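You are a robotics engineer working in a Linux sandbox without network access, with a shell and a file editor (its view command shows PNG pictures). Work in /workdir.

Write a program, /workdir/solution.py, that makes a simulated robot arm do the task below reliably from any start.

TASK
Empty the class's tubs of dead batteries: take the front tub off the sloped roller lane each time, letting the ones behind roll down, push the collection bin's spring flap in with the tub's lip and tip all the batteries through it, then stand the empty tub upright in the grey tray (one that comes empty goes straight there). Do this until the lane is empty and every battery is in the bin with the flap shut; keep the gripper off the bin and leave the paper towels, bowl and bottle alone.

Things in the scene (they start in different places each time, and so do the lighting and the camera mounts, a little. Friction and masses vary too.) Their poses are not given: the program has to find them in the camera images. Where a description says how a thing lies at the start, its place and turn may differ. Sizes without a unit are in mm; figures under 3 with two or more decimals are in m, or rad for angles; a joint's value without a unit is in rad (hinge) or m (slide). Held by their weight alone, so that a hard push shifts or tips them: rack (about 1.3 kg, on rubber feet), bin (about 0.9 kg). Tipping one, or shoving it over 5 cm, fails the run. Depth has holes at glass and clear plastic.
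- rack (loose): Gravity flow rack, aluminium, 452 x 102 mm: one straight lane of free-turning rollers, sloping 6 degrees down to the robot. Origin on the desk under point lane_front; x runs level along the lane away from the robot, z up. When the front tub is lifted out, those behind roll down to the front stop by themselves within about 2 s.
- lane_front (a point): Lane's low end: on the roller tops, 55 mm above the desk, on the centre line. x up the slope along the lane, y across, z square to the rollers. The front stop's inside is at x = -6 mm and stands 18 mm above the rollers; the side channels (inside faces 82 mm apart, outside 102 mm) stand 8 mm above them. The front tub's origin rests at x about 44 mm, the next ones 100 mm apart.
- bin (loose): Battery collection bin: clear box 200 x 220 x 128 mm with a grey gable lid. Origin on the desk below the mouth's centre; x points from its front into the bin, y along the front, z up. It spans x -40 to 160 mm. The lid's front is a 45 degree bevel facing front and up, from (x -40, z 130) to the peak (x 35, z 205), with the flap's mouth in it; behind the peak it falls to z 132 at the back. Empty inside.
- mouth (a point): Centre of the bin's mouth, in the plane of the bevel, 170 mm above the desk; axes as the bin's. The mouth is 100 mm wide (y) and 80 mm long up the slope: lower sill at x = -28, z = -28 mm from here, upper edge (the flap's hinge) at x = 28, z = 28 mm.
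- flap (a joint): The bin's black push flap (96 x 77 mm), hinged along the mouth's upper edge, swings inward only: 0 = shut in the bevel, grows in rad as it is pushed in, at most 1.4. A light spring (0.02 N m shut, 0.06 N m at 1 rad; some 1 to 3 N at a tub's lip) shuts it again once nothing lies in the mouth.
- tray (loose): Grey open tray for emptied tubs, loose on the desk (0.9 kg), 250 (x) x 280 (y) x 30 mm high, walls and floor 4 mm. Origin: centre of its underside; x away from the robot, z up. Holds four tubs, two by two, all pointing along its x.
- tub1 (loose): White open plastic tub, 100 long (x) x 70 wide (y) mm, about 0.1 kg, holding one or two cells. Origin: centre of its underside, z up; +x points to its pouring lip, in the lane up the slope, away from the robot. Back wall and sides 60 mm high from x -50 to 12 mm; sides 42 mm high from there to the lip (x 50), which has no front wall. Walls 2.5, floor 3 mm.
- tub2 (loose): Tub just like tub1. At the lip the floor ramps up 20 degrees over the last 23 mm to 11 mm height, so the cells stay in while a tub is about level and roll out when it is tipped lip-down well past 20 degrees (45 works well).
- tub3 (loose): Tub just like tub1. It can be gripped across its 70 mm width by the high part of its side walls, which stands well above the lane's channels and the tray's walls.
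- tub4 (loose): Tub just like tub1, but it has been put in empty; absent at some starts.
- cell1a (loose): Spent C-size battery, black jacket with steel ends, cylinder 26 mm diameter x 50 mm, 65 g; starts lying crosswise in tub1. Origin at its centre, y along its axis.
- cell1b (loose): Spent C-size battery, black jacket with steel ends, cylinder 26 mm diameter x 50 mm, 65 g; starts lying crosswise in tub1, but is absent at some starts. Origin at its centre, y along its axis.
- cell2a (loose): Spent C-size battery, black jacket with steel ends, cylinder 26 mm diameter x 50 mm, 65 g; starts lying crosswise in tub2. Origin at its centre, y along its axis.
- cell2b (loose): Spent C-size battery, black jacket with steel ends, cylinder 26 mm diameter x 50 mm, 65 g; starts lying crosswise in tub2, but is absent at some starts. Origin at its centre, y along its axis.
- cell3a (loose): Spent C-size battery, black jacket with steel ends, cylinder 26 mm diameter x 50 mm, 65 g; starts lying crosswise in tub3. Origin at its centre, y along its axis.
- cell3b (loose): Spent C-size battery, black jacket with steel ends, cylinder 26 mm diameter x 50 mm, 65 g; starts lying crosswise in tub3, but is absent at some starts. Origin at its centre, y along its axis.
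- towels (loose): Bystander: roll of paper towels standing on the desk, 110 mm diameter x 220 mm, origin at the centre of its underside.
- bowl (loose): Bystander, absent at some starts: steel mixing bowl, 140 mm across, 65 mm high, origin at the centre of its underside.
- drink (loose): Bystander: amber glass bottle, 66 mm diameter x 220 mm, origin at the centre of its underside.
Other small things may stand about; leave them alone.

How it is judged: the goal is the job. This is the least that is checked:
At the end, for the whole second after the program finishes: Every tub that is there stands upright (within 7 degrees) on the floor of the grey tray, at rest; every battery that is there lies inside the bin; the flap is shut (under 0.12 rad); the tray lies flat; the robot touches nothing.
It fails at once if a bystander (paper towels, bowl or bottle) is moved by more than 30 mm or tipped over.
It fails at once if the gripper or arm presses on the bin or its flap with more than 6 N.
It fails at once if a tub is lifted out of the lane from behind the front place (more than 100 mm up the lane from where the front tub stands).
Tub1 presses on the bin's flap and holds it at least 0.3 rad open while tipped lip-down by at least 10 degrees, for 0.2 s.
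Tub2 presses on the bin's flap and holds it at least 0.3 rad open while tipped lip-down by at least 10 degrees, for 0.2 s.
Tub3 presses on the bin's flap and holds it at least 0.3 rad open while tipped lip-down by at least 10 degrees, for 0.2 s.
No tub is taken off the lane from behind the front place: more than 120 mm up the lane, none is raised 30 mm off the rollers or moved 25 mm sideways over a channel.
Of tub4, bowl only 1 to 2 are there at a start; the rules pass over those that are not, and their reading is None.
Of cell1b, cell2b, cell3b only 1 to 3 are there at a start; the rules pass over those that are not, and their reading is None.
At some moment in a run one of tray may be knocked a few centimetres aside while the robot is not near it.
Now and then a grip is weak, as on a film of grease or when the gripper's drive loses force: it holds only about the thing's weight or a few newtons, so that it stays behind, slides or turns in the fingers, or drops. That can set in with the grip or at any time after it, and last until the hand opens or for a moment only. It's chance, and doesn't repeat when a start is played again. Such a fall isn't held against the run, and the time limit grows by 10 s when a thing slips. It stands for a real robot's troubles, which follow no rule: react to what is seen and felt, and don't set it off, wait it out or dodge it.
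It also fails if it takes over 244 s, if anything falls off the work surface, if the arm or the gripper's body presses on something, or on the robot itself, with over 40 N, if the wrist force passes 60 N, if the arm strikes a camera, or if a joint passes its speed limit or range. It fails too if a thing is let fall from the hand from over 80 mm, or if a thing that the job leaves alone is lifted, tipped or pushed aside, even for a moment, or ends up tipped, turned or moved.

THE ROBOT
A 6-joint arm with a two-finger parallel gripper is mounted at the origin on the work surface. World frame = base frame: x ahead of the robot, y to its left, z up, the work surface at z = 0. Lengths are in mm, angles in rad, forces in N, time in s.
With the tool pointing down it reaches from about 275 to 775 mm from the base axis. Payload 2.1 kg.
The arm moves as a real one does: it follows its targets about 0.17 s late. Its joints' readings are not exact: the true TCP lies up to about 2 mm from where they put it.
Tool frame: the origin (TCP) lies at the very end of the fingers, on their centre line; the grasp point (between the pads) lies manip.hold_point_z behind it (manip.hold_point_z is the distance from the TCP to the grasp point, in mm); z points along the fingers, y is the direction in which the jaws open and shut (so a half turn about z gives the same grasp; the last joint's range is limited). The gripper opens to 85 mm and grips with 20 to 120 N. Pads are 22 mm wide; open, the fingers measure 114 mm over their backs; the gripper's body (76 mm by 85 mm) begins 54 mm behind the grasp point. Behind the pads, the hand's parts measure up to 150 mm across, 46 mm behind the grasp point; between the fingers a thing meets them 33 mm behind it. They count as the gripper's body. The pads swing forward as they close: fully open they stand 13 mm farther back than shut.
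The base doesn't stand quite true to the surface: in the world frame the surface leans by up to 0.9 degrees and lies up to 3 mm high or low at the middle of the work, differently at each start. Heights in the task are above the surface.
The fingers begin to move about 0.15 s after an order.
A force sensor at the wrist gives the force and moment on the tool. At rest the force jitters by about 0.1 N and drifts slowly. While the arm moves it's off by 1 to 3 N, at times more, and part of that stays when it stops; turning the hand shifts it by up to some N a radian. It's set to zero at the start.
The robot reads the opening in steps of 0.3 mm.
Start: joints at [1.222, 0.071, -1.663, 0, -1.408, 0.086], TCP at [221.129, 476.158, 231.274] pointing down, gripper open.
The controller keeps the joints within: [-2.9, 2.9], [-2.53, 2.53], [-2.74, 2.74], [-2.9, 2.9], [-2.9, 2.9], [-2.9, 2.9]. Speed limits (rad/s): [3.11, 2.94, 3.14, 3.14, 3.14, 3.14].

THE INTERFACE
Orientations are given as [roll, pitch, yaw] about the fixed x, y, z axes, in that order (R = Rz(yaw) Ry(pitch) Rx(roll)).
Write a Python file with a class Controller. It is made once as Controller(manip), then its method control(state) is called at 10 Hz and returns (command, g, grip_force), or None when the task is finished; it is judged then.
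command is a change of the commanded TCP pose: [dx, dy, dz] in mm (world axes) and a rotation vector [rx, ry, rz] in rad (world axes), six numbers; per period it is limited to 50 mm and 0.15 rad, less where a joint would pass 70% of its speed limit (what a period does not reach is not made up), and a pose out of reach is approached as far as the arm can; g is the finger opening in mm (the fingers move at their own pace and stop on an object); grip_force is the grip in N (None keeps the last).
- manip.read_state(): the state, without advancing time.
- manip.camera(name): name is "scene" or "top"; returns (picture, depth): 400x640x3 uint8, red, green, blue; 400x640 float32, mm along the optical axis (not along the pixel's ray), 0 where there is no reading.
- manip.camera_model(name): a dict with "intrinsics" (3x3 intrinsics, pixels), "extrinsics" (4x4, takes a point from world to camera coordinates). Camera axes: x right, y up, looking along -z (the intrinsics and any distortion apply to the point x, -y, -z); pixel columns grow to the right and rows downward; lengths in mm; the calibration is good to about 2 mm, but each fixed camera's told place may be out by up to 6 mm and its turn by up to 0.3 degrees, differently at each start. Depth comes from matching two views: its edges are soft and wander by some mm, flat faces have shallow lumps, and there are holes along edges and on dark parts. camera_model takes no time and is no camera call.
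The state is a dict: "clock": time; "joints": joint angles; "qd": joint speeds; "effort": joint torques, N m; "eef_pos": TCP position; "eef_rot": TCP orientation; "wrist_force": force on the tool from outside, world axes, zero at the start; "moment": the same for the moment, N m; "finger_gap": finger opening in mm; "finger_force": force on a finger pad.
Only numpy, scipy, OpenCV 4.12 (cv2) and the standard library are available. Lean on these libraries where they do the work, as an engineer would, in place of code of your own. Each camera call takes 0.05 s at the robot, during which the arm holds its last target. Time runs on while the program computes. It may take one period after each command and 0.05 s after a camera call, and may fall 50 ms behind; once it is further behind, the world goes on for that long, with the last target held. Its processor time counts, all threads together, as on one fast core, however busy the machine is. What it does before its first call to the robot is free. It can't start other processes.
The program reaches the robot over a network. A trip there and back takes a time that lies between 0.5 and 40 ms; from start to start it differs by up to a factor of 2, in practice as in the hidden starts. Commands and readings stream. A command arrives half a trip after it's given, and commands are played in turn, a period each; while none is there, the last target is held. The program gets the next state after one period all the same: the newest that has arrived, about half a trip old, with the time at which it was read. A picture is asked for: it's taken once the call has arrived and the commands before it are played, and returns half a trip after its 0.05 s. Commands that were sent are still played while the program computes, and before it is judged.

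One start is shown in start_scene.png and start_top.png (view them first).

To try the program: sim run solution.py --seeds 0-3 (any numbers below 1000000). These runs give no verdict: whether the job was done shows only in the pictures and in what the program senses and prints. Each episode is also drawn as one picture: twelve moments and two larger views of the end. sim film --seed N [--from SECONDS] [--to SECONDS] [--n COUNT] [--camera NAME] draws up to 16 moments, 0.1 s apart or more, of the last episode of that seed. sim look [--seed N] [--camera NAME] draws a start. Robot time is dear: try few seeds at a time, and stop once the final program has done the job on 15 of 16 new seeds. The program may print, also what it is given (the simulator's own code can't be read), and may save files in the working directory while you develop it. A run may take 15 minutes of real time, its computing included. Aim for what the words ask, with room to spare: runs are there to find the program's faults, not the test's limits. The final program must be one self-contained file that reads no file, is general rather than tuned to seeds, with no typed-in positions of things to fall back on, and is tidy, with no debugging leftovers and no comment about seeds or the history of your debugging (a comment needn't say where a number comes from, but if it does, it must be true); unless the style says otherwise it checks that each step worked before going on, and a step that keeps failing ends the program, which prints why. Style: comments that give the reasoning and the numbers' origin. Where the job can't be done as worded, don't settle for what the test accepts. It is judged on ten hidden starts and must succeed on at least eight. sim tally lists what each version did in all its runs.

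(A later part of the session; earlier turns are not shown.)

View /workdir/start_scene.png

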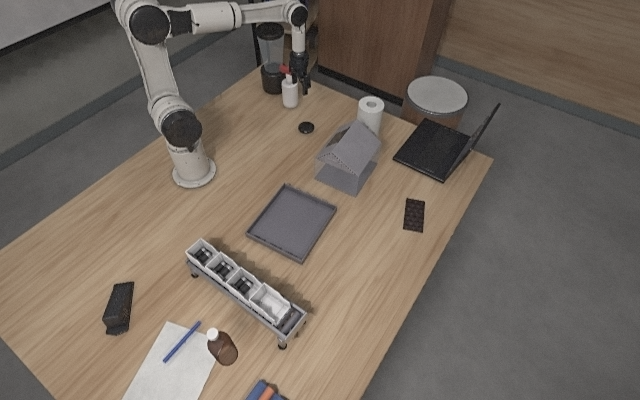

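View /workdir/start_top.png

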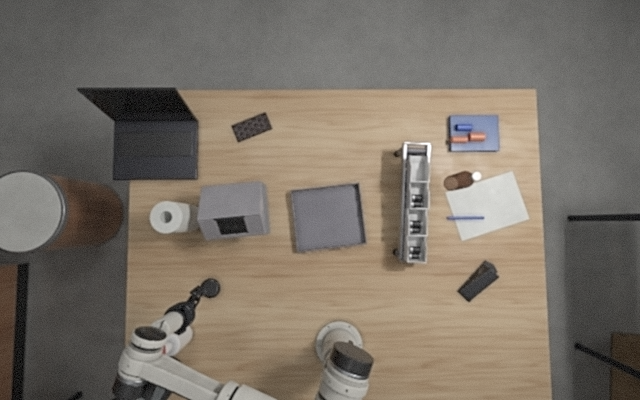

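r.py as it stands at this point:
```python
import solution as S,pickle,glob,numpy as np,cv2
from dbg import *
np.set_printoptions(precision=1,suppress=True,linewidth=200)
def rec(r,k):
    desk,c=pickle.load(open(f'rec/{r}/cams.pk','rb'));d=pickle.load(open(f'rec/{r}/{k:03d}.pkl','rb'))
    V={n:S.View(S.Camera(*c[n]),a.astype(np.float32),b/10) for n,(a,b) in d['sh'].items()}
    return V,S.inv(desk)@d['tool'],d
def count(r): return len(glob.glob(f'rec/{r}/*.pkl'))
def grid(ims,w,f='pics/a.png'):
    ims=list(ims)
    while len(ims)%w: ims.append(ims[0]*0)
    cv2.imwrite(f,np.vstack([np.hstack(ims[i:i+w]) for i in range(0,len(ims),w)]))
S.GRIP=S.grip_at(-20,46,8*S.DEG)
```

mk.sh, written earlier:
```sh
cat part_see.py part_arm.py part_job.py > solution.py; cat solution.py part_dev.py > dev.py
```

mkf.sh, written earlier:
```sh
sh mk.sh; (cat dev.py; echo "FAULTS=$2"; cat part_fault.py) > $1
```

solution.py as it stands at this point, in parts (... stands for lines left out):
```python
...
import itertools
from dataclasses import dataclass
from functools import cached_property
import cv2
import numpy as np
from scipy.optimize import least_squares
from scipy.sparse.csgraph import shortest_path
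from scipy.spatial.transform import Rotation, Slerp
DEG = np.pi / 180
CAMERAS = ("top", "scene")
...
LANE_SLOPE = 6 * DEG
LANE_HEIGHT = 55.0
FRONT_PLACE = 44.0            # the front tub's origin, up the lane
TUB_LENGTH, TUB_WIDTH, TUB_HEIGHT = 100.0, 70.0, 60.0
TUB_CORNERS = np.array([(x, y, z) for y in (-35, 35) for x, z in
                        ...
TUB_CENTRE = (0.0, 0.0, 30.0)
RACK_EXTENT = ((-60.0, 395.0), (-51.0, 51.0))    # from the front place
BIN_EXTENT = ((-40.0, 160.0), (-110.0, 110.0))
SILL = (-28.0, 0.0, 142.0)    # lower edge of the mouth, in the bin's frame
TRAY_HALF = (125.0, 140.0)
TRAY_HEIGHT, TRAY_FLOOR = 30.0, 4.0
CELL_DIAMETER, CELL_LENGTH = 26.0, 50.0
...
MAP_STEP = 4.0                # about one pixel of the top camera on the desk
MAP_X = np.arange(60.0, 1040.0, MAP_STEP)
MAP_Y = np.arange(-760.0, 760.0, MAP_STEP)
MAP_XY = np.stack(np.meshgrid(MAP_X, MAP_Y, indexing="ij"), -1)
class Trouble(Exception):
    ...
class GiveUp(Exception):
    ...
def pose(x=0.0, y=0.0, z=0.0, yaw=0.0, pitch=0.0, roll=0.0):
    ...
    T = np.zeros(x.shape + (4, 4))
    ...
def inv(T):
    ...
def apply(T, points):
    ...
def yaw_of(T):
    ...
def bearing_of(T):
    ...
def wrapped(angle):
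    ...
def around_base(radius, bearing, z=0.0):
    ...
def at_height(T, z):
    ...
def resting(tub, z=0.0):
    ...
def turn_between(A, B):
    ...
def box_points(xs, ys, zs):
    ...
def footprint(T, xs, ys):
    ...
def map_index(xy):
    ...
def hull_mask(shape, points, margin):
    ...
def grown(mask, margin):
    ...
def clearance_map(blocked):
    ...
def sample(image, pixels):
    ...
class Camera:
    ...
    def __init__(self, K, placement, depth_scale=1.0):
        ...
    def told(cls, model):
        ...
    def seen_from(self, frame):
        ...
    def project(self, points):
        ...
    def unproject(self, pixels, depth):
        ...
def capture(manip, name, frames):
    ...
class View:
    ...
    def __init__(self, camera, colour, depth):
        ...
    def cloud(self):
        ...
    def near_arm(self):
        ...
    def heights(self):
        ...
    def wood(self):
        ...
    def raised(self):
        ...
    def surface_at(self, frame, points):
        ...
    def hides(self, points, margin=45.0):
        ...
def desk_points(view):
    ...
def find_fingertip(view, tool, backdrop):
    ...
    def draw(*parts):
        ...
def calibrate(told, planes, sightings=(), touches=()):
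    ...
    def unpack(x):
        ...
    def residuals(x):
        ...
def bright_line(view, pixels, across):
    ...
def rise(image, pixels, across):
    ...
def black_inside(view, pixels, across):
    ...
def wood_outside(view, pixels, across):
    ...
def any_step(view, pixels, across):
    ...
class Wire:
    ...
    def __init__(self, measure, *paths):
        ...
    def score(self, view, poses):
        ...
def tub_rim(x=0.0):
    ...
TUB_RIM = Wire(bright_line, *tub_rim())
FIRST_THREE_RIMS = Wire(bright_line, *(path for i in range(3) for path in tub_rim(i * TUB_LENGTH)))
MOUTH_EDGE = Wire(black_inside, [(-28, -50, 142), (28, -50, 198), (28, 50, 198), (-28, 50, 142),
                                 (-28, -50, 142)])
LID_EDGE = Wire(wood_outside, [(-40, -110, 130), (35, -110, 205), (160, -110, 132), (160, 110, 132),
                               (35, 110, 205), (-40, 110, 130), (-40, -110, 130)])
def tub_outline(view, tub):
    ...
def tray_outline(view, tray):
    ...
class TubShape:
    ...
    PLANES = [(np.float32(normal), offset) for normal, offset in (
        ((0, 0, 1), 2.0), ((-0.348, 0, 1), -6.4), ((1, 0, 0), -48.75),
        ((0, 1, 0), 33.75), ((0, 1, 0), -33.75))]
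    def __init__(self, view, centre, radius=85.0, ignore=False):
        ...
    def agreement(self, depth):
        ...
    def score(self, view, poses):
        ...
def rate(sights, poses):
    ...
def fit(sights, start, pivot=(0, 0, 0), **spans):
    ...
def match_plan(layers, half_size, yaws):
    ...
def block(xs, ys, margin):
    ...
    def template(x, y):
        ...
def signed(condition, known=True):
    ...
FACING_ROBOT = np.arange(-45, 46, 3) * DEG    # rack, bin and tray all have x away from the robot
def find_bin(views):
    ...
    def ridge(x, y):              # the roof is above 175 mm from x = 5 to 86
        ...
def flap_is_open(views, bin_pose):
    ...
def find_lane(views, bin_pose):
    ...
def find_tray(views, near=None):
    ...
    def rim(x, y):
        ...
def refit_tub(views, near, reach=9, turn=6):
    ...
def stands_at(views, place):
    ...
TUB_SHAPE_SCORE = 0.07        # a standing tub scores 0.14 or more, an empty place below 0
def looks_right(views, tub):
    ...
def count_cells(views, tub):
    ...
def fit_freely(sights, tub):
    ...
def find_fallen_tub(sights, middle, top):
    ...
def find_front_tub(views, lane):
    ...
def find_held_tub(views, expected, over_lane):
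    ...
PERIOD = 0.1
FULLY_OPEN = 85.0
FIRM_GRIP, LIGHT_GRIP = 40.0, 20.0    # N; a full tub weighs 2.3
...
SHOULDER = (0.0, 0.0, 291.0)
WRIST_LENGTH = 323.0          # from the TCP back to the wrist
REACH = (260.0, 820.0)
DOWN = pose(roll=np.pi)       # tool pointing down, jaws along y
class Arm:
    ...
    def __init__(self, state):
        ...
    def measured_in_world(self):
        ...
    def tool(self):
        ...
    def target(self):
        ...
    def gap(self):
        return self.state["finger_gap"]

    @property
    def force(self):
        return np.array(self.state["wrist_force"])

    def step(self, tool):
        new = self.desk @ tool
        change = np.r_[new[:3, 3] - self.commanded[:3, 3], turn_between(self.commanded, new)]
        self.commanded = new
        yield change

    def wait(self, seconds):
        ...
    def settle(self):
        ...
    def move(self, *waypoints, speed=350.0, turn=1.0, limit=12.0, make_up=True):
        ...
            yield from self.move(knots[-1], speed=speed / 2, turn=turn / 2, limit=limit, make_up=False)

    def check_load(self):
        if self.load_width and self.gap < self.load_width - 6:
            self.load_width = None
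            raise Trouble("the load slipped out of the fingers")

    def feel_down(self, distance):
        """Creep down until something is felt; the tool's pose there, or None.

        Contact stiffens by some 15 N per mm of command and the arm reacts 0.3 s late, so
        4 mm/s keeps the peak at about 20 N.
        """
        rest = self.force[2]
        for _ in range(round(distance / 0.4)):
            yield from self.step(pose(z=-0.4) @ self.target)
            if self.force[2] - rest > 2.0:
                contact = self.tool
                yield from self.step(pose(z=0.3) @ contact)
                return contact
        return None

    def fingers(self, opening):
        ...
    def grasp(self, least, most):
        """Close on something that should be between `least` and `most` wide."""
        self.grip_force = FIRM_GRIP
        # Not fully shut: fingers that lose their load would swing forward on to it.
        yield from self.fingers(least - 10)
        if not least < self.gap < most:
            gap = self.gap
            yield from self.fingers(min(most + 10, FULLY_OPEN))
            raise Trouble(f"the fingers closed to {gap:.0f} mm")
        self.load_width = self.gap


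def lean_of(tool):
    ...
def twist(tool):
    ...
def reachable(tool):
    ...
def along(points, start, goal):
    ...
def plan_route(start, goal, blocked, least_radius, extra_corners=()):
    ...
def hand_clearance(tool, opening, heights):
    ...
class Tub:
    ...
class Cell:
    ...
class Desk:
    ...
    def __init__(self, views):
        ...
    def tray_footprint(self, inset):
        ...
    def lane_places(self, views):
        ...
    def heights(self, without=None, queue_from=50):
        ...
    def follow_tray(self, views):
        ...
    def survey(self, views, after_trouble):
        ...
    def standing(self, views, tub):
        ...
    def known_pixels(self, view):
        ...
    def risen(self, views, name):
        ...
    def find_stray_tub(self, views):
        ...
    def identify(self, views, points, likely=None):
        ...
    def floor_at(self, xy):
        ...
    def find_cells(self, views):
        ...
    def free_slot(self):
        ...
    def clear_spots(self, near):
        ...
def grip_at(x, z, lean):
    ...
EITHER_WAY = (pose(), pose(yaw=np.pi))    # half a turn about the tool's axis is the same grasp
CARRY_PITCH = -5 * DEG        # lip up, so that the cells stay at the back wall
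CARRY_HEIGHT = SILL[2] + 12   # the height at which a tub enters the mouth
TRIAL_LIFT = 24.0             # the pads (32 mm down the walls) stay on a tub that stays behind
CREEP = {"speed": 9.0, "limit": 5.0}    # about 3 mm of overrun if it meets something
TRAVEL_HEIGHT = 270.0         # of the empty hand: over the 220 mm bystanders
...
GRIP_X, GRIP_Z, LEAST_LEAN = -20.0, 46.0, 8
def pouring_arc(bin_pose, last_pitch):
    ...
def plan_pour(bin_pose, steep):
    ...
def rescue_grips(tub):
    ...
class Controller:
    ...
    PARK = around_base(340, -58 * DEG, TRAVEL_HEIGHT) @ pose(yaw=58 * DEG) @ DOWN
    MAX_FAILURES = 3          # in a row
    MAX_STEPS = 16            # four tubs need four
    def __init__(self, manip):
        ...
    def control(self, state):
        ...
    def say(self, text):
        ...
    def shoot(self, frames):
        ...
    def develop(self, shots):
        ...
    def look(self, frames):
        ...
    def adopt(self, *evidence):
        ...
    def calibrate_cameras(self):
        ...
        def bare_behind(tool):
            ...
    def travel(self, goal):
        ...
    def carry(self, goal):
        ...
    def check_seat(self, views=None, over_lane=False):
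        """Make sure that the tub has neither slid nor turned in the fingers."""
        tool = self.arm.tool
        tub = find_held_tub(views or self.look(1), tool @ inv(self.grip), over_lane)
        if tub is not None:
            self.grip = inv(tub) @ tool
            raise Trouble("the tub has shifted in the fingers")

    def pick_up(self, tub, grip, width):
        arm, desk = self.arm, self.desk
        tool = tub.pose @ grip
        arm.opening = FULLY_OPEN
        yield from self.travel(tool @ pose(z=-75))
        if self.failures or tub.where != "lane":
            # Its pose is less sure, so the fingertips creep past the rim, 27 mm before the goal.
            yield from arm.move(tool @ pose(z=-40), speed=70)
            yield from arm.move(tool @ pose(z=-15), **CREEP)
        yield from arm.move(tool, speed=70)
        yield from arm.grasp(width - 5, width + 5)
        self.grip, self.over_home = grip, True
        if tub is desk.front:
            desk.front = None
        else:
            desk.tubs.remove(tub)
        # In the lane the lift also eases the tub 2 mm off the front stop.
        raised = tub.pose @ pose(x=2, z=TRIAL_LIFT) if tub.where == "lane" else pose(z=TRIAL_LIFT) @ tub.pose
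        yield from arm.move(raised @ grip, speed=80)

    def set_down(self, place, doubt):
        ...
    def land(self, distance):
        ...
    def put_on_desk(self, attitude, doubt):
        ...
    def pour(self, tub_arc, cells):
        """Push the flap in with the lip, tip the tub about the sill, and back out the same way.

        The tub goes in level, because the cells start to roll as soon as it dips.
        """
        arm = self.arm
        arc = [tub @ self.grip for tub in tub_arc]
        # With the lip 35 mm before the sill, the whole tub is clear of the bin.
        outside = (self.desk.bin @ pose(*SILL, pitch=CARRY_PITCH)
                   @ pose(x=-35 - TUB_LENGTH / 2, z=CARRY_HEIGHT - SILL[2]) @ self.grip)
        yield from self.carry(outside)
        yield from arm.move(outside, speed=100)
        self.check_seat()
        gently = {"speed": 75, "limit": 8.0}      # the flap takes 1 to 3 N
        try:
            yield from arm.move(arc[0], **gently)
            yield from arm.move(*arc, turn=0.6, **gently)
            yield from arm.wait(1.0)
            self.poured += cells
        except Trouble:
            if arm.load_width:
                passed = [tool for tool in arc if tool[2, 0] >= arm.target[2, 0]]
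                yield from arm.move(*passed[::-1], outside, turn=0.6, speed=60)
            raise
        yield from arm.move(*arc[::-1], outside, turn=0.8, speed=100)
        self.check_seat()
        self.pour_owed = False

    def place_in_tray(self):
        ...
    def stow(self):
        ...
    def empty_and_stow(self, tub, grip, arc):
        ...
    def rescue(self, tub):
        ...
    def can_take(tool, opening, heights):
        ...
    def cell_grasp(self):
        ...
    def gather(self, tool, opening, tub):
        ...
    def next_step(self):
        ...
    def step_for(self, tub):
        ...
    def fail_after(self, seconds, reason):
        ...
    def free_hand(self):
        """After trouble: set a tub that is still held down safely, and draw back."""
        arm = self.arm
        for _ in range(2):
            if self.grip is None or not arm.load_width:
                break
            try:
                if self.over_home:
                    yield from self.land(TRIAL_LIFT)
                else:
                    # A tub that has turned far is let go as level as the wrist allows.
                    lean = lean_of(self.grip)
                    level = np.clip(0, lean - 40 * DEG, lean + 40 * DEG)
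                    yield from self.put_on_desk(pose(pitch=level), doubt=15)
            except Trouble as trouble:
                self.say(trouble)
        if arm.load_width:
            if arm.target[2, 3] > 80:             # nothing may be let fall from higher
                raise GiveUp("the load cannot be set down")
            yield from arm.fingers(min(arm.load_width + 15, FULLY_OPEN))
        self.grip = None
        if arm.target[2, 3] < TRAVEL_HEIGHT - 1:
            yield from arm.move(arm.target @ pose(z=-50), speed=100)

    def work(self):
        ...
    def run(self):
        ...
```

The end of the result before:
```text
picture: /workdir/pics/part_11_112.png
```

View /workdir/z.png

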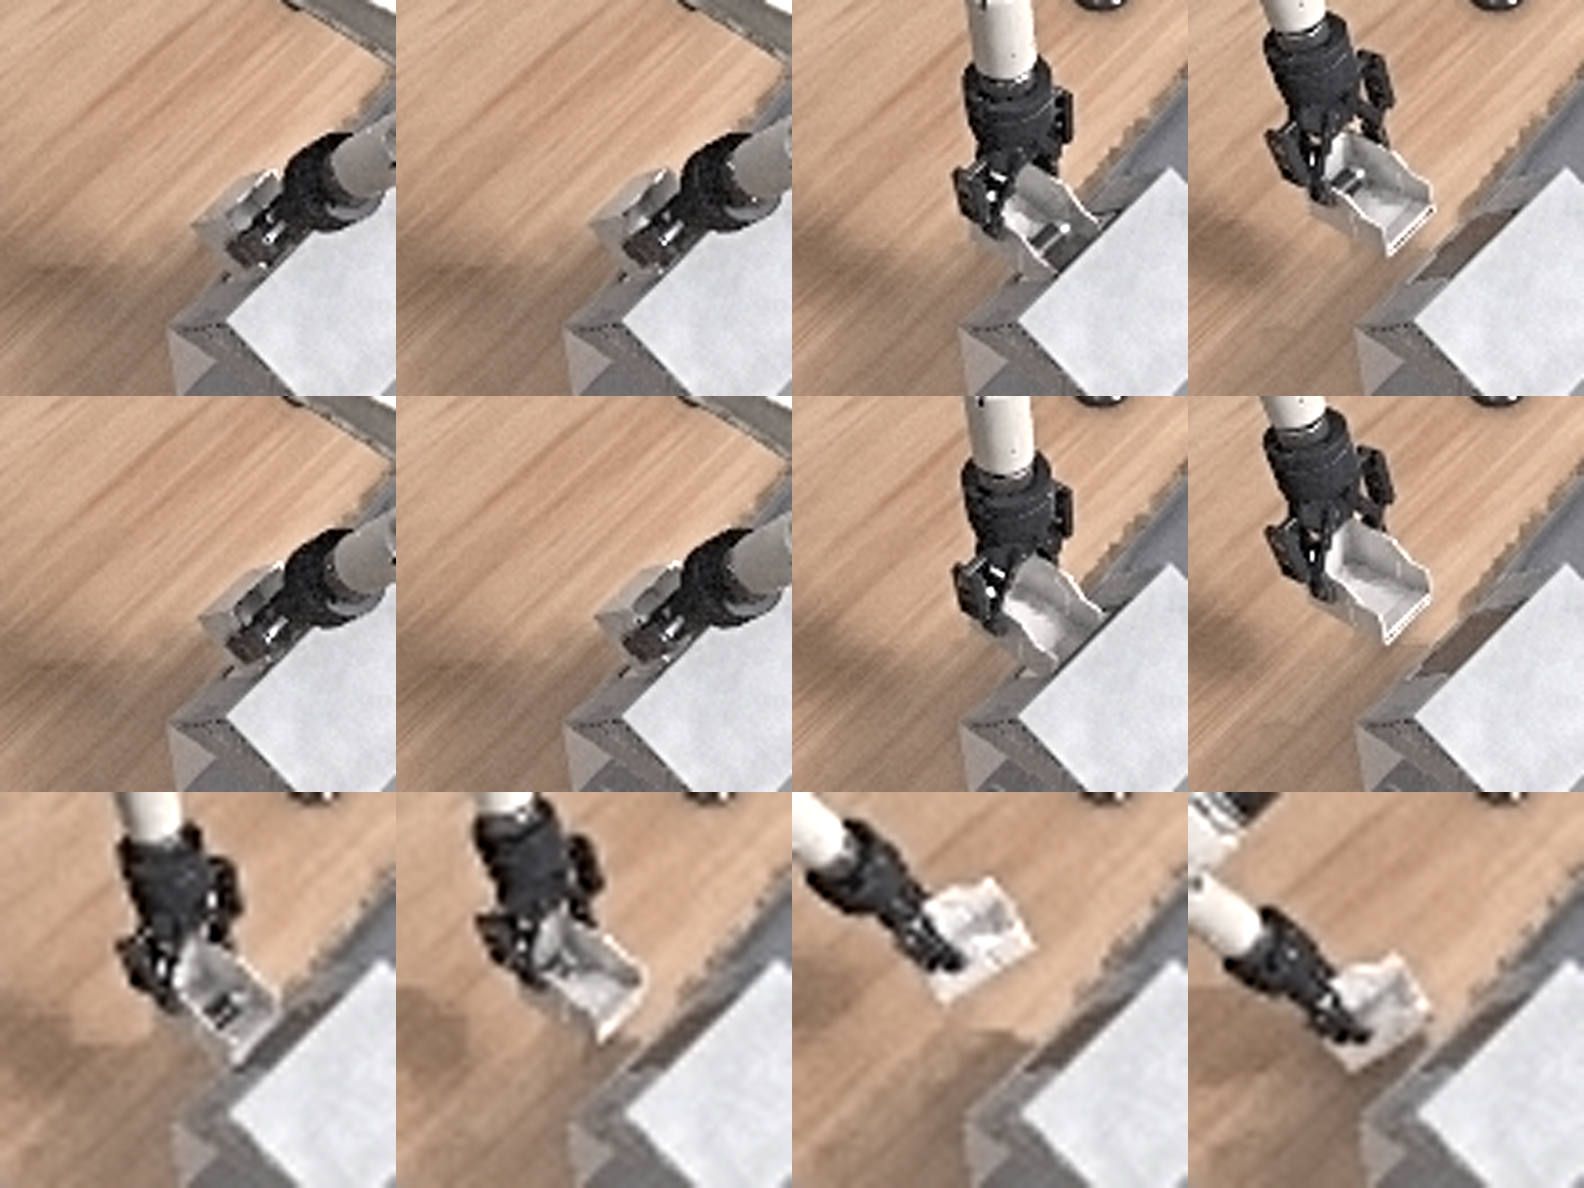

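```bash
cd /workdir && cat > u2.py <<'E'
from r import *
from solution import *
V,tool,d=rec(23,3)
D=Desk(V);D.survey(V,False)
V6,tool,d=rec(23,6)
grip,arc=plan_pour(D.bin,False);print(np.degrees(lean_of(grip)),D.bin[:3,3],tool[:3,3])
D.follow_tray(V6);D.front=None
cam=V['scene'].camera
def P(p): return ((cam.project(np.array(p))[0]-(320,200))*450/400+(300,225)-(150,100))*4
fr=cv2.imread('pics/part_5_112.png')
ims=[]
def draw(im,T,up=0):
    im=np.clip(cv2.resize(im[100:250,150:300],None,fx=4,fy=4,interpolation=cv2.INTER_CUBIC)*1.3,0,255).astype(np.uint8)
    a=P(apply(T,np.array([(0,0,0),(0,0,-323.)]))).astype(int);cv2.line(im,tuple(a[0]),tuple(a[1]),(0,0,255),1)
    for p in P(apply(T@inv(grip),TUB_CORNERS)).astype(int): cv2.circle(im,tuple(p),3,(0,255,0),-1)
    return im
ims.append(draw(fr[:,:600],tool))
H=D.heights()
for pit in (12,20,28,36,42):
    e=tool@inv(grip);tub=e@pose(-20,0,56)@pose(pitch=pit*DEG)@pose(20,0,-56);g=inv(tub)@tool
    lean=lean_of(g);level=np.clip(0,lean-40*DEG,lean+40*DEG);done=False
    for spot in D.clear_spots(tool):
        for yaw in np.array([0,45,-45,90,-90])*DEG:
            place=resting(spot@pose(yaw=yaw)@pose(pitch=level)@inv(pose(*TUB_CENTRE)));T=place@g
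            if reachable(T) and hand_clearance(T,85,H)>4: done=True;break
        if done:break
    print(pit,spot[:2,3],np.degrees(yaw),T[:3,3],'low',apply(T@inv(grip),TUB_CORNERS)[:,2].min(),'wrist',apply(T,(0,0,-323)))
    ims.append(draw(fr[:,600:],pose(z=15)@T))
grid(ims,3)
E
python3 u2.py
```

View /workdir/pics/a.png

```text
8.0 [525.1  69.1   0. ] [393.9  69.7 165.4]
12 [354.5  62.5] 45.0 [349.4  55.1  21.8] low -5.013616365625939 wrist [286.  -35.4 325.3]
20 [354.5  62.5] 45.0 [352.   58.9  23.6] low -6.883391063780939 wrist [265.  -65.3 308.8]
28 [354.5  62.5] 45.0 [354.5  62.5  26.1] low -7.529212083676711 wrist [245.6 -93.  287.4]
36 [354.5  62.5] 90.0 [353.9  66.3  32.3] low -2.6417313351170684 wrist [ 389.9 -138.1  279.8]
42 [354.5  62.5] 45.0 [358.4  68.1  38.9] low 3.9163352936127787 wrist [ 239.4 -102.   286.3]
```

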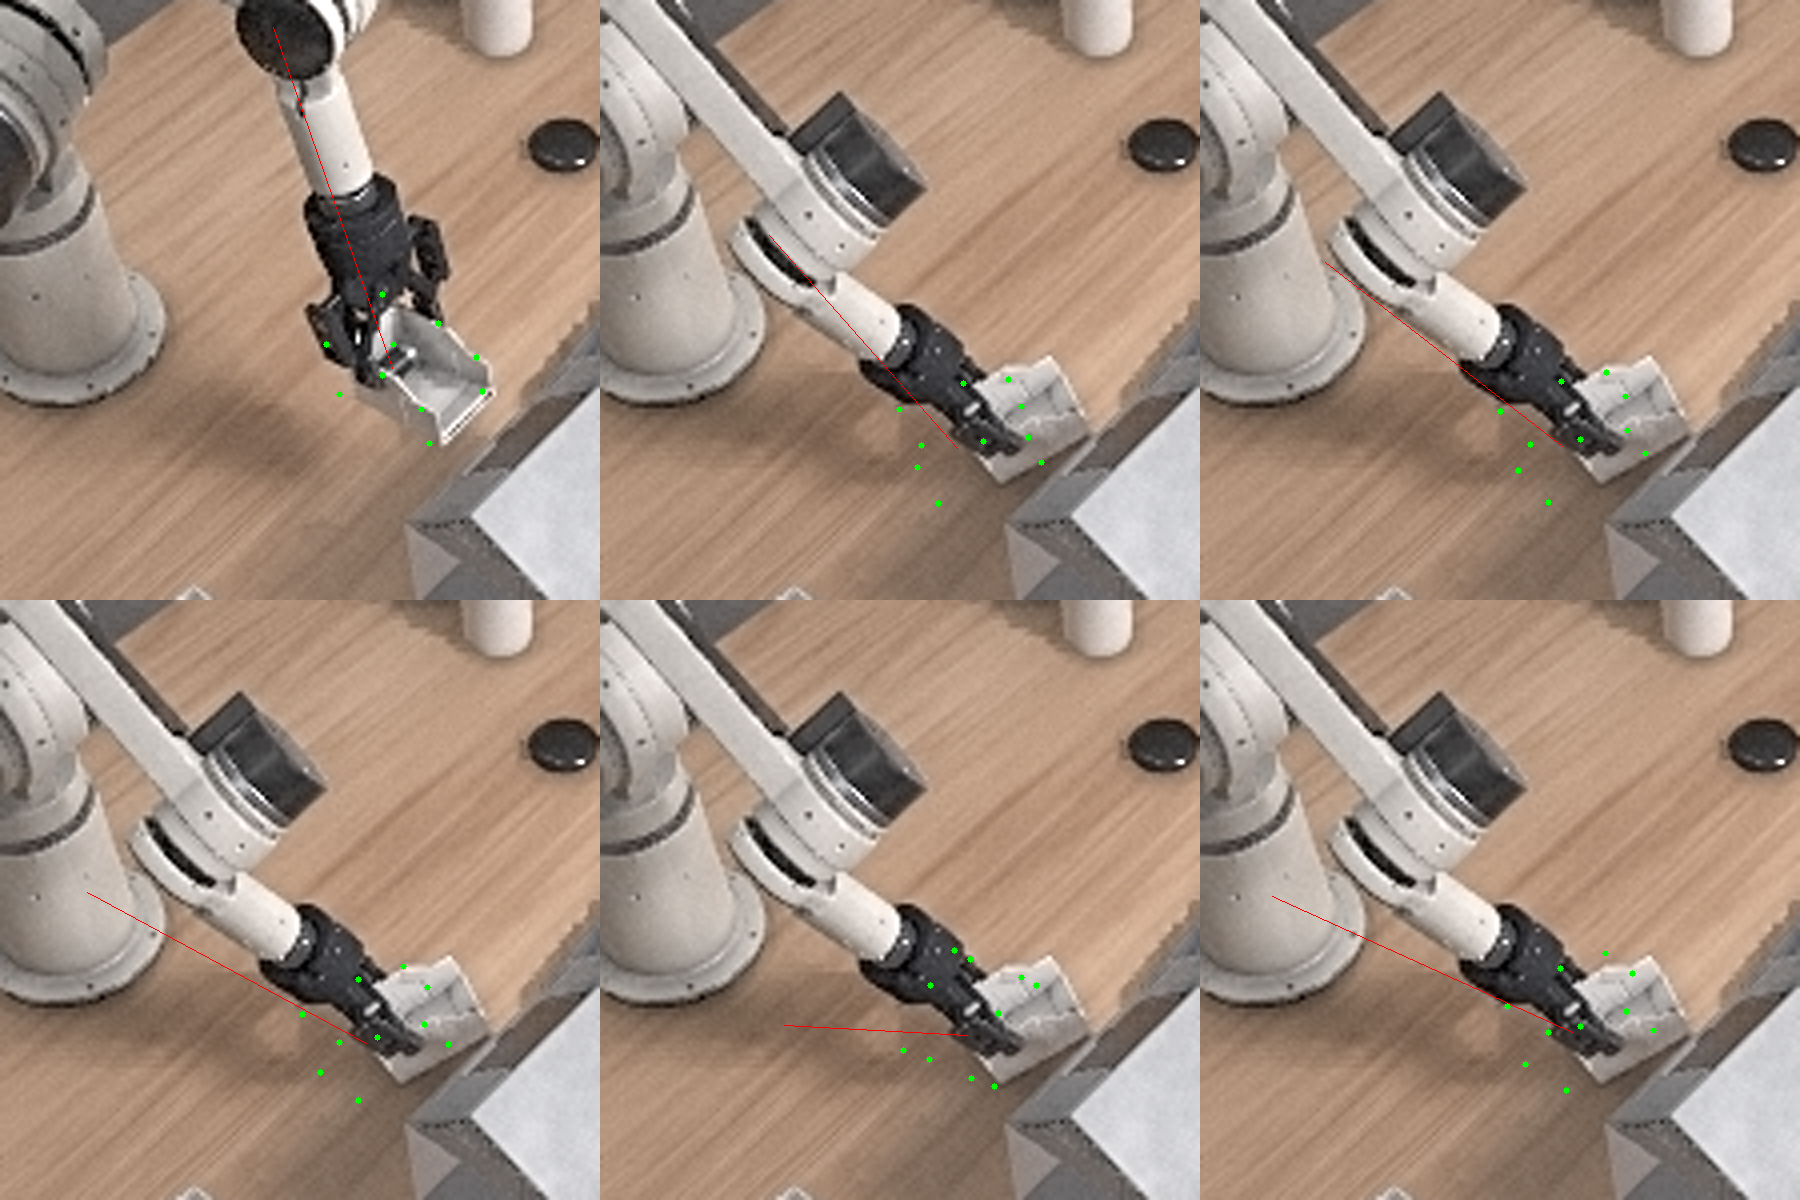

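```bash
cd /workdir && python3 - <<'E'
s=open('part_job.py').read()
a='''        tub = find_held_tub(views or self.look(1), tool @ inv(self.grip), over_lane)
        if tub is not None:
'''
b='''        expected = tool @ inv(self.grip)
        if find_held_tub(views or self.look(1), expected, over_lane) is None:
            return
        # Noise in one picture can pass for a turn, so the mean of several has the last word.
        tub = find_held_tub(self.look(4), expected, over_lane)
        if tub is not None:
'''
assert a in s; s=s.replace(a,b)
a='''                    # A tub that has turned far is let go as level as the wrist allows.
                    lean = lean_of(self.grip)
                    level = np.clip(0, lean - 40 * DEG, lean + 40 * DEG)
                    yield from self.put_on_desk(pose(pitch=level), doubt=15)
'''
b='''                    self.desk.follow_tray(self.look(2))       # a knock may have taken up a clear spot
                    # A tub that has turned far is let go as level as the wrist allows.
                    lean = lean_of(self.grip)
                    level = np.clip(0, lean - 40 * DEG, lean + 40 * DEG)
                    # It may have been misjudged or turn on: its lip is 84 mm from the pads, which
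                    # is 38 mm more than its underside.
                    yield from self.put_on_desk(pose(pitch=level), doubt=38)
'''
assert a in s; s=s.replace(a,b)
open('part_job.py','w').write(s)
E
sh mk.sh; awk 'length>110' solution.py
(cat dev.py; cat <<'E'
_C3=Controller
class Controller(_C3):
    n=0
    def check_seat(s,views=None,over_lane=False):
        s.n+=1
        if s.n==3:
            tool=s.arm.tool; e=tool@inv(s.grip)
            s.grip=inv(e@pose(z=8)@pose(-20,0,56)@pose(pitch=22*DEG)@pose(20,0,-56))@tool
            raise Trouble('INJECT wrong estimate')
        super().check_seat(views,over_lane)
    def control(s,st):
        r=super().control(st)
        return None if st['clock']>75 else r
E
) > fa.py
(cat dev.py; cat <<'E'
_C3=Controller
class Controller(_C3):
    n=0
    def pour(s,arc,cells):
        s.n+=1
        yield from super().pour(arc[:2] if s.n==3 else arc,cells)
E
) > fb.py
sh mkf.sh fc.py "{0:('turn',28,0)}"
(sim run fa.py --seeds 112 > a.txt 2>&1 & sim run fb.py --seeds 107 > b.txt 2>&1 & wait); cat a.txt b.txt
```

```text
seed 112: ran (76.43 s, 6.03 s of it while the program computed)
  peaks (forces smoothed over 0.04 s; joint_speed as a share of its limit): {'wrist_N': 25.38, 'joint_speed': 0.57}
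  printed:
    /workdir/rec/25
       survey 4 lane tray [492, 395, 0, 4] [] [] 
      18.9 s  taking a tub from the lane; cells in it: 2
      35.7 s  INJECT wrong estimate
       survey 3 lane tray [538, 351, 0, 4] [('desk', 0, [367, 76, 0, 55, 0])] [] 
      51.8 s  taking a tub from the desk; cells in it: 0
      63.6 s  the load slipped out of the fingers
       survey 3 lane tray [538, 351, 0, 5] [('desk', 0, [368, 75, 0, 57, 0])] [] 
      66.8 s  taking a tub from the desk; cells in it: 0
seed 112 drawn, picture: /workdir/pics/film_53_112.png
1 run
seed 107: ran (162.99 s, 8.99 s of it while the program computed)
  peaks (forces smoothed over 0.04 s; joint_speed as a share of its limit): {'wrist_N': 19.17, 'joint_speed': 0.41}
  printed:
    /workdir/rec/24
       survey 4 lane tray [451, -112, 0, -4] [] [] 
      19.5 s  taking a tub from the lane; cells in it: 1
       survey 3 lane tray [451, -112, 0, -4] [('tray', 0, [63, 59, 4, -2, 0])] [] 
      50.7 s  taking a tub from the lane; cells in it: 2
       survey 2 lane tray [451, -112, 0, -4] [('tray', 0, [63, 59, 4, -2, 0]), ('tray', 0, [61, -58, 4, -3, 0])] [] 
      81.0 s  taking a tub from the lane; cells in it: 2
       survey 1 lane tray [451, -112, 0, -4] [('tray', 0, [62, 59, 4, -2, 0]), ('tray', 0, [60, -58, 4, -2, 0]), ('tray', 2, [-58, 58, 4, 0, 0])] [] 
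     108.0 s  taking a tub from the tray; cells in it: 2
       survey 1 lane tray [450, -112, 0, -3] [('tray', 0, [63, 59, 4, -2, 0]), ('tray', 0, [61, -58, 4, -3, 0]), ('tray', 0, [-60, 58, 4, -1, 0])] [] 
     143.5 s  taking a tub from the lane; cells in it: 0
       survey 0 None tray [450, -112, 0, -4] [('tray', 0, [63, 59, 4, -2, 0]), ('tray', 0, [62, -58, 4, -2, 0]), ('tray', 0, [-60, 57, 4, 0, 0]), ('tray', 0, [-60, -59, 4, -1, 0])] [] 
     160.6 s  done: lane empty, 4 empty tubs in the tray, flap shut
    ratios [0.91, 0.96, 0.99, 0.99, 0.88, 0.98, 0.95, 1.0, 1.03, 0.96, 0.95, 0.92, 0.98, 0.96, 1.0, 0.93, 0.97] q3min -2.48
seed 107 drawn, picture: /workdir/pics/film_54_107.png
1 run
```

```bash
cd /workdir && sed -i 's/# A seated tub keeps 0.9 of the free fit.s score by its outline, and 0.8 by its rim./# As a rule a seated tub keeps 0.9 of the free fit'"'"'s score by its outline, and 0.8 by its rim./' part_see.py && sh mk.sh && md5sum solution.py && grep -n "As a rule" solution.py; sim film --seed 112 --from 59 --to 76 --n 16 --camera scene; cp $(ls -t pics/part_*_112.png | head -1) z.png; python3 - <<'E'
import pickle
L=pickle.load(open('/workdir/rec/25/log.pk','rb'))
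for l in L:
    if 60.5<l['clock']<64: print(round(l['clock'],1),round(l['eef_pos'][2]),round(l['finger_gap'],1),round(l['finger_force'],1),[round(x,1) for x in l['wrist_force']])
E
```

View /workdir/z.png

```text
7883620e0c12db85b369124a19916f33  solution.py
667:    # As a rule a seated tub keeps 0.9 of the free fit's score by its outline, and 0.8 by its rim.
picture: /workdir/pics/part_12_112.png
60.5 35 85.1 0.0 [np.float64(0.5), np.float64(0.1), np.float64(0.3)]
60.6 34 85.1 0.0 [np.float64(0.0), np.float64(0.2), np.float64(0.3)]
60.7 33 85.1 0.0 [np.float64(0.4), np.float64(0.1), np.float64(0.6)]
60.8 32 85.1 0.0 [np.float64(0.4), np.float64(0.3), np.float64(0.6)]
60.9 31 85.1 0.0 [np.float64(0.6), np.float64(0.1), np.float64(0.1)]
61.0 31 85.1 0.0 [np.float64(0.6), np.float64(0.3), np.float64(0.3)]
61.1 30 85.1 0.0 [np.float64(0.4), np.float64(0.3), np.float64(0.1)]
61.2 30 85.1 0.0 [np.float64(0.2), np.float64(0.1), np.float64(0.2)]
61.3 27 85.1 0.0 [np.float64(-0.3), np.float64(0.2), np.float64(-0.3)]
61.4 23 85.1 0.0 [np.float64(0.4), np.float64(-0.1), np.float64(0.5)]
61.5 18 85.1 0.0 [np.float64(0.2), np.float64(-0.4), np.float64(0.7)]
61.6 16 85.1 0.0 [np.float64(0.5), np.float64(-0.9), np.float64(0.7)]
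61.7 16 85.1 0.0 [np.float64(0.2), np.float64(-0.5), np.float64(1.0)]
61.8 16 85.1 0.0 [np.float64(0.1), np.float64(-0.2), np.float64(0.4)]
61.9 16 83.8 0.0 [np.float64(0.4), np.float64(-0.1), np.float64(0.3)]
62.0 16 70.3 0.2 [np.float64(-0.6), np.float64(-0.0), np.float64(0.9)]
62.1 16 69.7 43.4 [np.float64(-2.3), np.float64(-1.5), np.float64(11.5)]
62.2 16 69.3 45.7 [np.float64(-0.1), np.float64(-0.2), np.float64(3.3)]
62.3 16 70.0 4.6 [np.float64(0.7), np.float64(-0.1), np.float64(0.6)]
62.4 16 70.0 3.3 [np.float64(0.6), np.float64(0.0), np.float64(0.5)]
62.5 16 70.0 3.2 [np.float64(0.5), np.float64(-0.2), np.float64(0.7)]
62.6 16 70.0 3.1 [np.float64(0.5), np.float64(-0.4), np.float64(-0.5)]
62.7 18 70.0 2.9 [np.float64(0.6), np.float64(-0.7), np.float64(-0.5)]
62.8 24 70.0 2.5 [np.float64(-0.7), np.float64(-0.1), np.float64(-0.7)]
62.9 32 70.0 2.9 [np.float64(0.6), np.float64(0.9), np.float64(-0.7)]
63.0 37 70.0 3.2 [np.float64(0.1), np.float64(0.7), np.float64(-0.5)]
63.1 39 70.0 3.2 [np.float64(0.7), np.float64(0.5), np.float64(0.2)]
63.2 39 70.0 3.2 [np.float64(0.2), np.float64(0.2), np.float64(0.3)]
63.3 39 70.0 3.2 [np.float64(0.6), np.float64(-0.0), np.float64(-0.1)]
63.4 40 70.0 3.2 [np.float64(0.8), np.float64(0.1), np.float64(-0.9)]
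63.5 44 70.0 3.2 [np.float64(-0.1), np.float64(-0.3), np.float64(-1.4)]
63.6 55 62.0 0.0 [np.float64(0.5), np.float64(-0.6), np.float64(0.6)]
63.7 71 54.9 0.0 [np.float64(0.4), np.float64(0.1), np.float64(1.7)]
63.8 87 54.9 0.0 [np.float64(1.3), np.float64(-1.6), np.float64(1.9)]
63.9 94 54.9 0.0 [np.float64(1.0), np.float64(0.4), np.float64(-1.1)]
```

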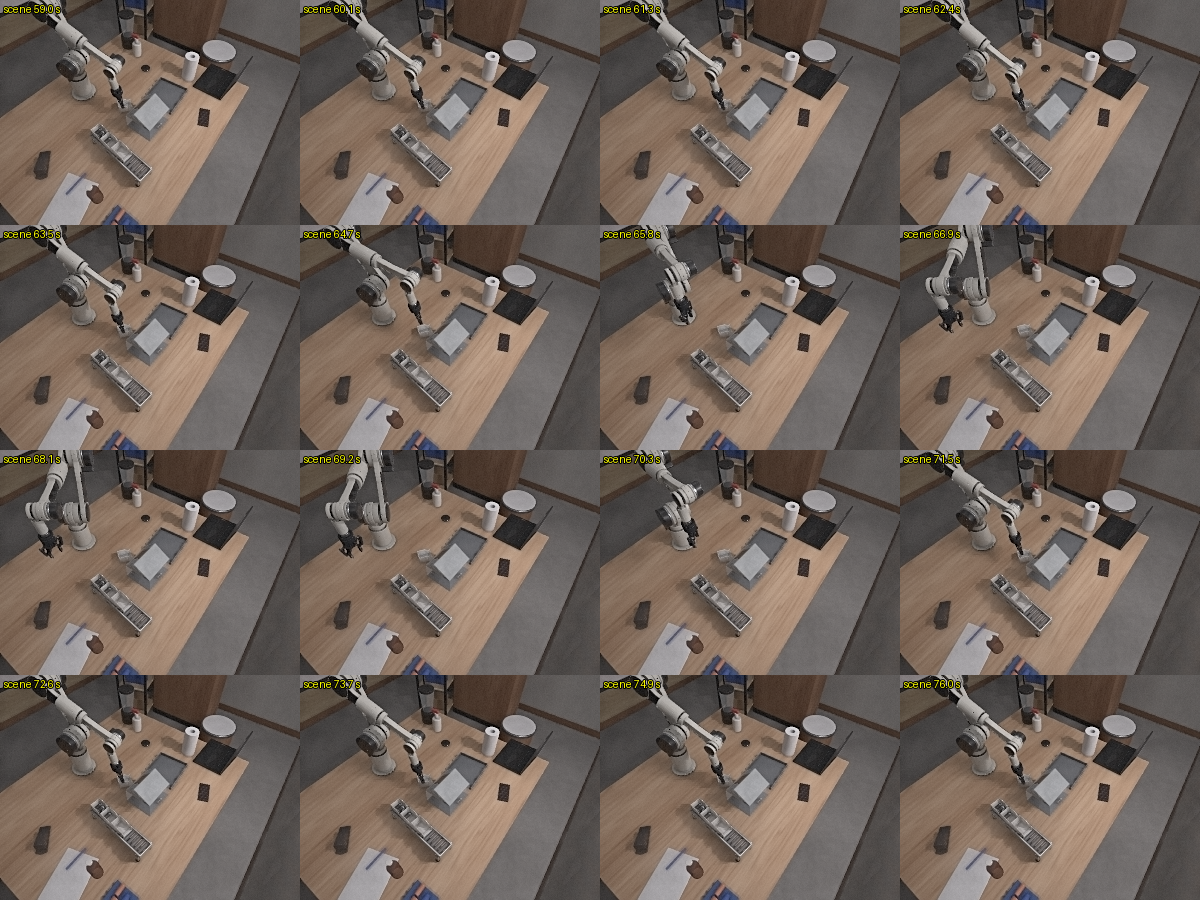

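```bash
cd /workdir && grep -n finger_force solution.py; python3 - <<'E'
import pickle,glob,numpy as np,itertools
for f in sorted(glob.glob('/workdir/rec/*/log.pk'),key=lambda p:int(p.split('/')[3])):
    try:L=pickle.load(open(f,'rb'))
    except Exception as e: continue
    g=np.array([l['finger_gap'] for l in L]);F=np.array([l['finger_force'] for l in L]);t=np.array([l['clock'] for l in L])
    out=[]
    i=0
    for k,grp in itertools.groupby((g>20)&(g<72)&(np.abs(np.gradient(g))<.6)&(F>0.5)):
        n=len(list(grp))
        if k and n>8: out.append(f"{t[i]:.0f}s g{np.median(g[i:i+n]):.0f} {F[i+2:i+n-1].min():.0f}/{np.median(F[i:i+n]):.0f}")
        i+=n
    print(f.split('/')[3],' | '.join(out))
E
```

```text
0 23s g70 45/47 | 49s g70 45/47 | 76s g70 44/46 | 101s g69 45/46
1 24s g69 42/48 | 51s g70 42/46 | 78s g69 44/50 | 104s g69 43/46
2 23s g69 42/47 | 51s g69 43/51 | 79s g70 42/47 | 106s g69 45/46
3 24s g69 42/49 | 50s g69 43/51 | 76s g69 43/49 | 101s g69 42/46
4 25s g69 45/49 | 52s g69 45/50 | 79s g69 45/51
5 23s g70 44/46 | 52s g69 36/53 | 81s g70 45/48 | 109s g70 45/46
6 24s g69 43/46 | 52s g69 43/49 | 80s g69 43/48 | 108s g70 43/46
7 24s g69 45/46 | 37s g69 33/54 | 65s g69 18/53 | 88s g69 45/45 | 106s g69 45/51 | 134s g69 45/46
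8 
9 25s g69 44/47 | 41s g70 45/46 | 70s g69 28/47 | 100s g69 46/47 | 131s g69 47/47 | 161s g69 46/47 | 191s g69 46/46 | 222s g69 46/47
10 24s g69 46/46 | 46s g69 46/51 | 73s g69 44/48 | 102s g69 45/46
11 
12 25s g69 44/46 | 40s g69 46/52 | 70s g70 31/47 | 99s g69 44/49 | 128s g70 44/46
13 24s g70 45/46 | 43s g70 8/12
14 34s g69 45/51 | 65s g70 45/46 | 81s g70 45/46 | 111s g70 45/47
15 25s g69 45/46 | 43s g69 25/46 | 70s g69 26/55 | 97s g69 45/49 | 125s g70 2/3 | 144s g70 45/46
16 23s g70 42/46 | 66s g69 42/45 | 84s g70 42/47 | 103s g70 41/42 | 132s g69 46/46 | 149s g70 38/46 | 178s g69 43/46
17 24s g70 44/46 | 39s g60 39/42
18 24s g70 44/46 | 39s g59 43/43 | 63s g70 45/46 | 86s g70 46/46 | 110s g70 3/4 | 125s g69 45/47 | 158s g70 45/46 | 186s g69 44/50
19 25s g69 44/52 | 55s g69 44/46
20 25s g69 43/48 | 67s g70 43/45 | 87s g69 43/50 | 115s g69 42/47 | 144s g69 31/46
21 25s g69 4/52
22 25s g70 44/46 | 43s g41 38/40 | 70s g24 40/40 | 90s g69 46/51 | 126s g25 39/39 | 148s g70 46/46 | 182s g69 46/50 | 213s g69 44/48
23 25s g70 42/46
24 25s g69 44/48 | 56s g70 43/46 | 86s g69 9/54 | 118s g69 46/50 | 149s g70 44/45
25 25s g70 42/46 | 62s g70 2/3
```

```bash
cd /workdir && python3 - <<'E'
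s=open('part_arm.py').read()
a='''    def step(self, tool):
'''
b='''    @property
    def grip_is_weak(self):
        """A sound grip reads about what was ordered; a drive that fails leaves a few newtons."""
        return self.state["finger_force"] < self.grip_force / 2

    def step(self, tool):
'''
assert s.count(a)==1; s=s.replace(a,b)
a='''        if not least < self.gap < most:
            gap = self.gap
            yield from self.fingers(min(most + 10, FULLY_OPEN))
            raise Trouble(f"the fingers closed to {gap:.0f} mm")
'''
b='''        if not least < self.gap < most or self.grip_is_weak:
            reason = f"the fingers closed to {self.gap:.0f} mm with {self.state['finger_force']:.0f} N"
            yield from self.fingers(min(most + 10, FULLY_OPEN))
            raise Trouble(reason)
'''
assert a in s; s=s.replace(a,b)
a='''    def feel_down(self, distance):
'''
b='''    def check_grip(self):
        if self.grip_is_weak:
            raise Trouble("the grip has gone weak")

    def feel_down(self, distance):
'''
s=s.replace(a,b)
open('part_arm.py','w').write(s)
s=open('part_job.py').read()
a='''        yield from arm.move(raised @ grip, speed=80)
'''
assert a in s; s=s.replace(a,a+'''        arm.check_grip()
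''')
a='''        self.check_seat()
        gently ='''
b='''        self.check_seat()
        arm.check_grip()                          # a tub that drops into the bin is lost
        gently ='''
assert a in s; s=s.replace(a,b)
open('part_job.py','w').write(s)

import pickle,glob,numpy as np
v=[]
for f in glob.glob('/workdir/rec/*/log.pk'):
    try:L=pickle.load(open(f,'rb'))
    except Exception: continue
    g=[l['finger_gap'] for l in L];armed=False
    for i in range(1,len(L)):
        if g[i]>84: armed=True
        elif armed and g[i]<83 and abs(g[i]-g[i-1])<.2:
            armed=False
            if 20<g[i]<73: v.append(round(L[i]['finger_force']))
print(sorted(v))
E
sh mk.sh; awk 'length>110' solution.py; md5sum solution.py
(cat dev.py; cat <<'E'
_C3=Controller
_weak=Arm.grip_is_weak.fget
CALLS=[0]
def weak(a):
    CALLS[0]+=1
    return CALLS[0] in (1,6,12) or _weak(a)
Arm.grip_is_weak=property(weak)
E
) > fa.py; sim run fa.py --seeds 105
```

```text
[0, 0, 0, 3, 4, 5, 10, 38, 38, 39, 40, 41, 41, 41, 41, 41, 41, 41, 42, 42, 42, 42, 42, 42, 42, 42, 42, 42, 42, 42, 42, 42, 42, 42, 42, 42, 42, 42, 42, 42, 42, 43, 43, 43, 43, 43, 43, 43, 43, 43, 43, 43, 43, 43, 43, 43, 43, 43, 43, 43, 43, 43, 43, 43, 43, 43, 43, 43, 43, 43, 43, 43, 43, 43, 43, 43, 44, 44, 44, 44, 44, 44, 44, 44, 44, 45, 45, 45, 45, 45, 45, 45, 45, 45, 45, 45, 45, 46, 46, 47, 47, 47, 47, 47, 48, 48, 48]
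48d2212b65afc08fa3bb229fc81ce566  solution.py
seed 105: ran (175.55 s, 9.89 s of it while the program computed)
  peaks (forces smoothed over 0.04 s; joint_speed as a share of its limit): {'wrist_N': 22.94, 'joint_speed': 0.49}
  printed:
    /workdir/rec/26
       survey 3 lane tray [490, -52, 0, 3] [] [] 
      18.8 s  taking a tub from the lane; cells in it: 2
      25.2 s  the fingers closed to 70 mm with 43 N
       survey 3 lane tray [490, -52, 0, 3] [] [] 
      27.9 s  taking a tub from the lane; cells in it: 2
       survey 2 lane tray [445, -26, 0, 3] [('tray', 0, [64, 59, 4, 1, 0])] [] 
      60.5 s  taking a tub from the lane; cells in it: 2
      66.5 s  the grip has gone weak
       survey 2 lane tray [445, -26, 0, 3] [('tray', 0, [64, 59, 4, 1, 0])] [] 
      76.7 s  taking a tub from the lane; cells in it: 2
       survey 1 lane tray [445, -26, 0, 3] [('tray', 0, [64, 59, 4, 1, 0]), ('tray', 0, [63, -57, 4, 0, 0])] [] 
     109.6 s  taking a tub from the lane; cells in it: 2
     120.0 s  the grip has gone weak
       survey 0 None tray [445, -26, 0, 3] [('tray', 0, [65, 59, 4, 1, 0]), ('tray', 0, [63, -57, 4, 0, 0]), ('desk', 2, [393, 276, 0, 36, 0])] [] 
     139.8 s  taking a tub from the desk; cells in it: 2
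       survey 0 None tray [444, -26, 0, 4] [('tray', 0, [67, 58, 4, 0, 0]), ('tray', 0, [64, -58, 4, 0, 0]), ('tray', 0, [-62, 57, 4, 1, 0])] [] 
     171.8 s  done: lane empty, 3 empty tubs in the tray, flap shut
    ratios [0.88, 1.01, 0.97, 0.99, 0.85, 0.99, 1.01, 1.0, 1.0, 1.03, 1.02, 1.0, 0.97] q3min -2.63
seed 105 drawn, picture: /workdir/pics/film_55_105.png
1 run
```

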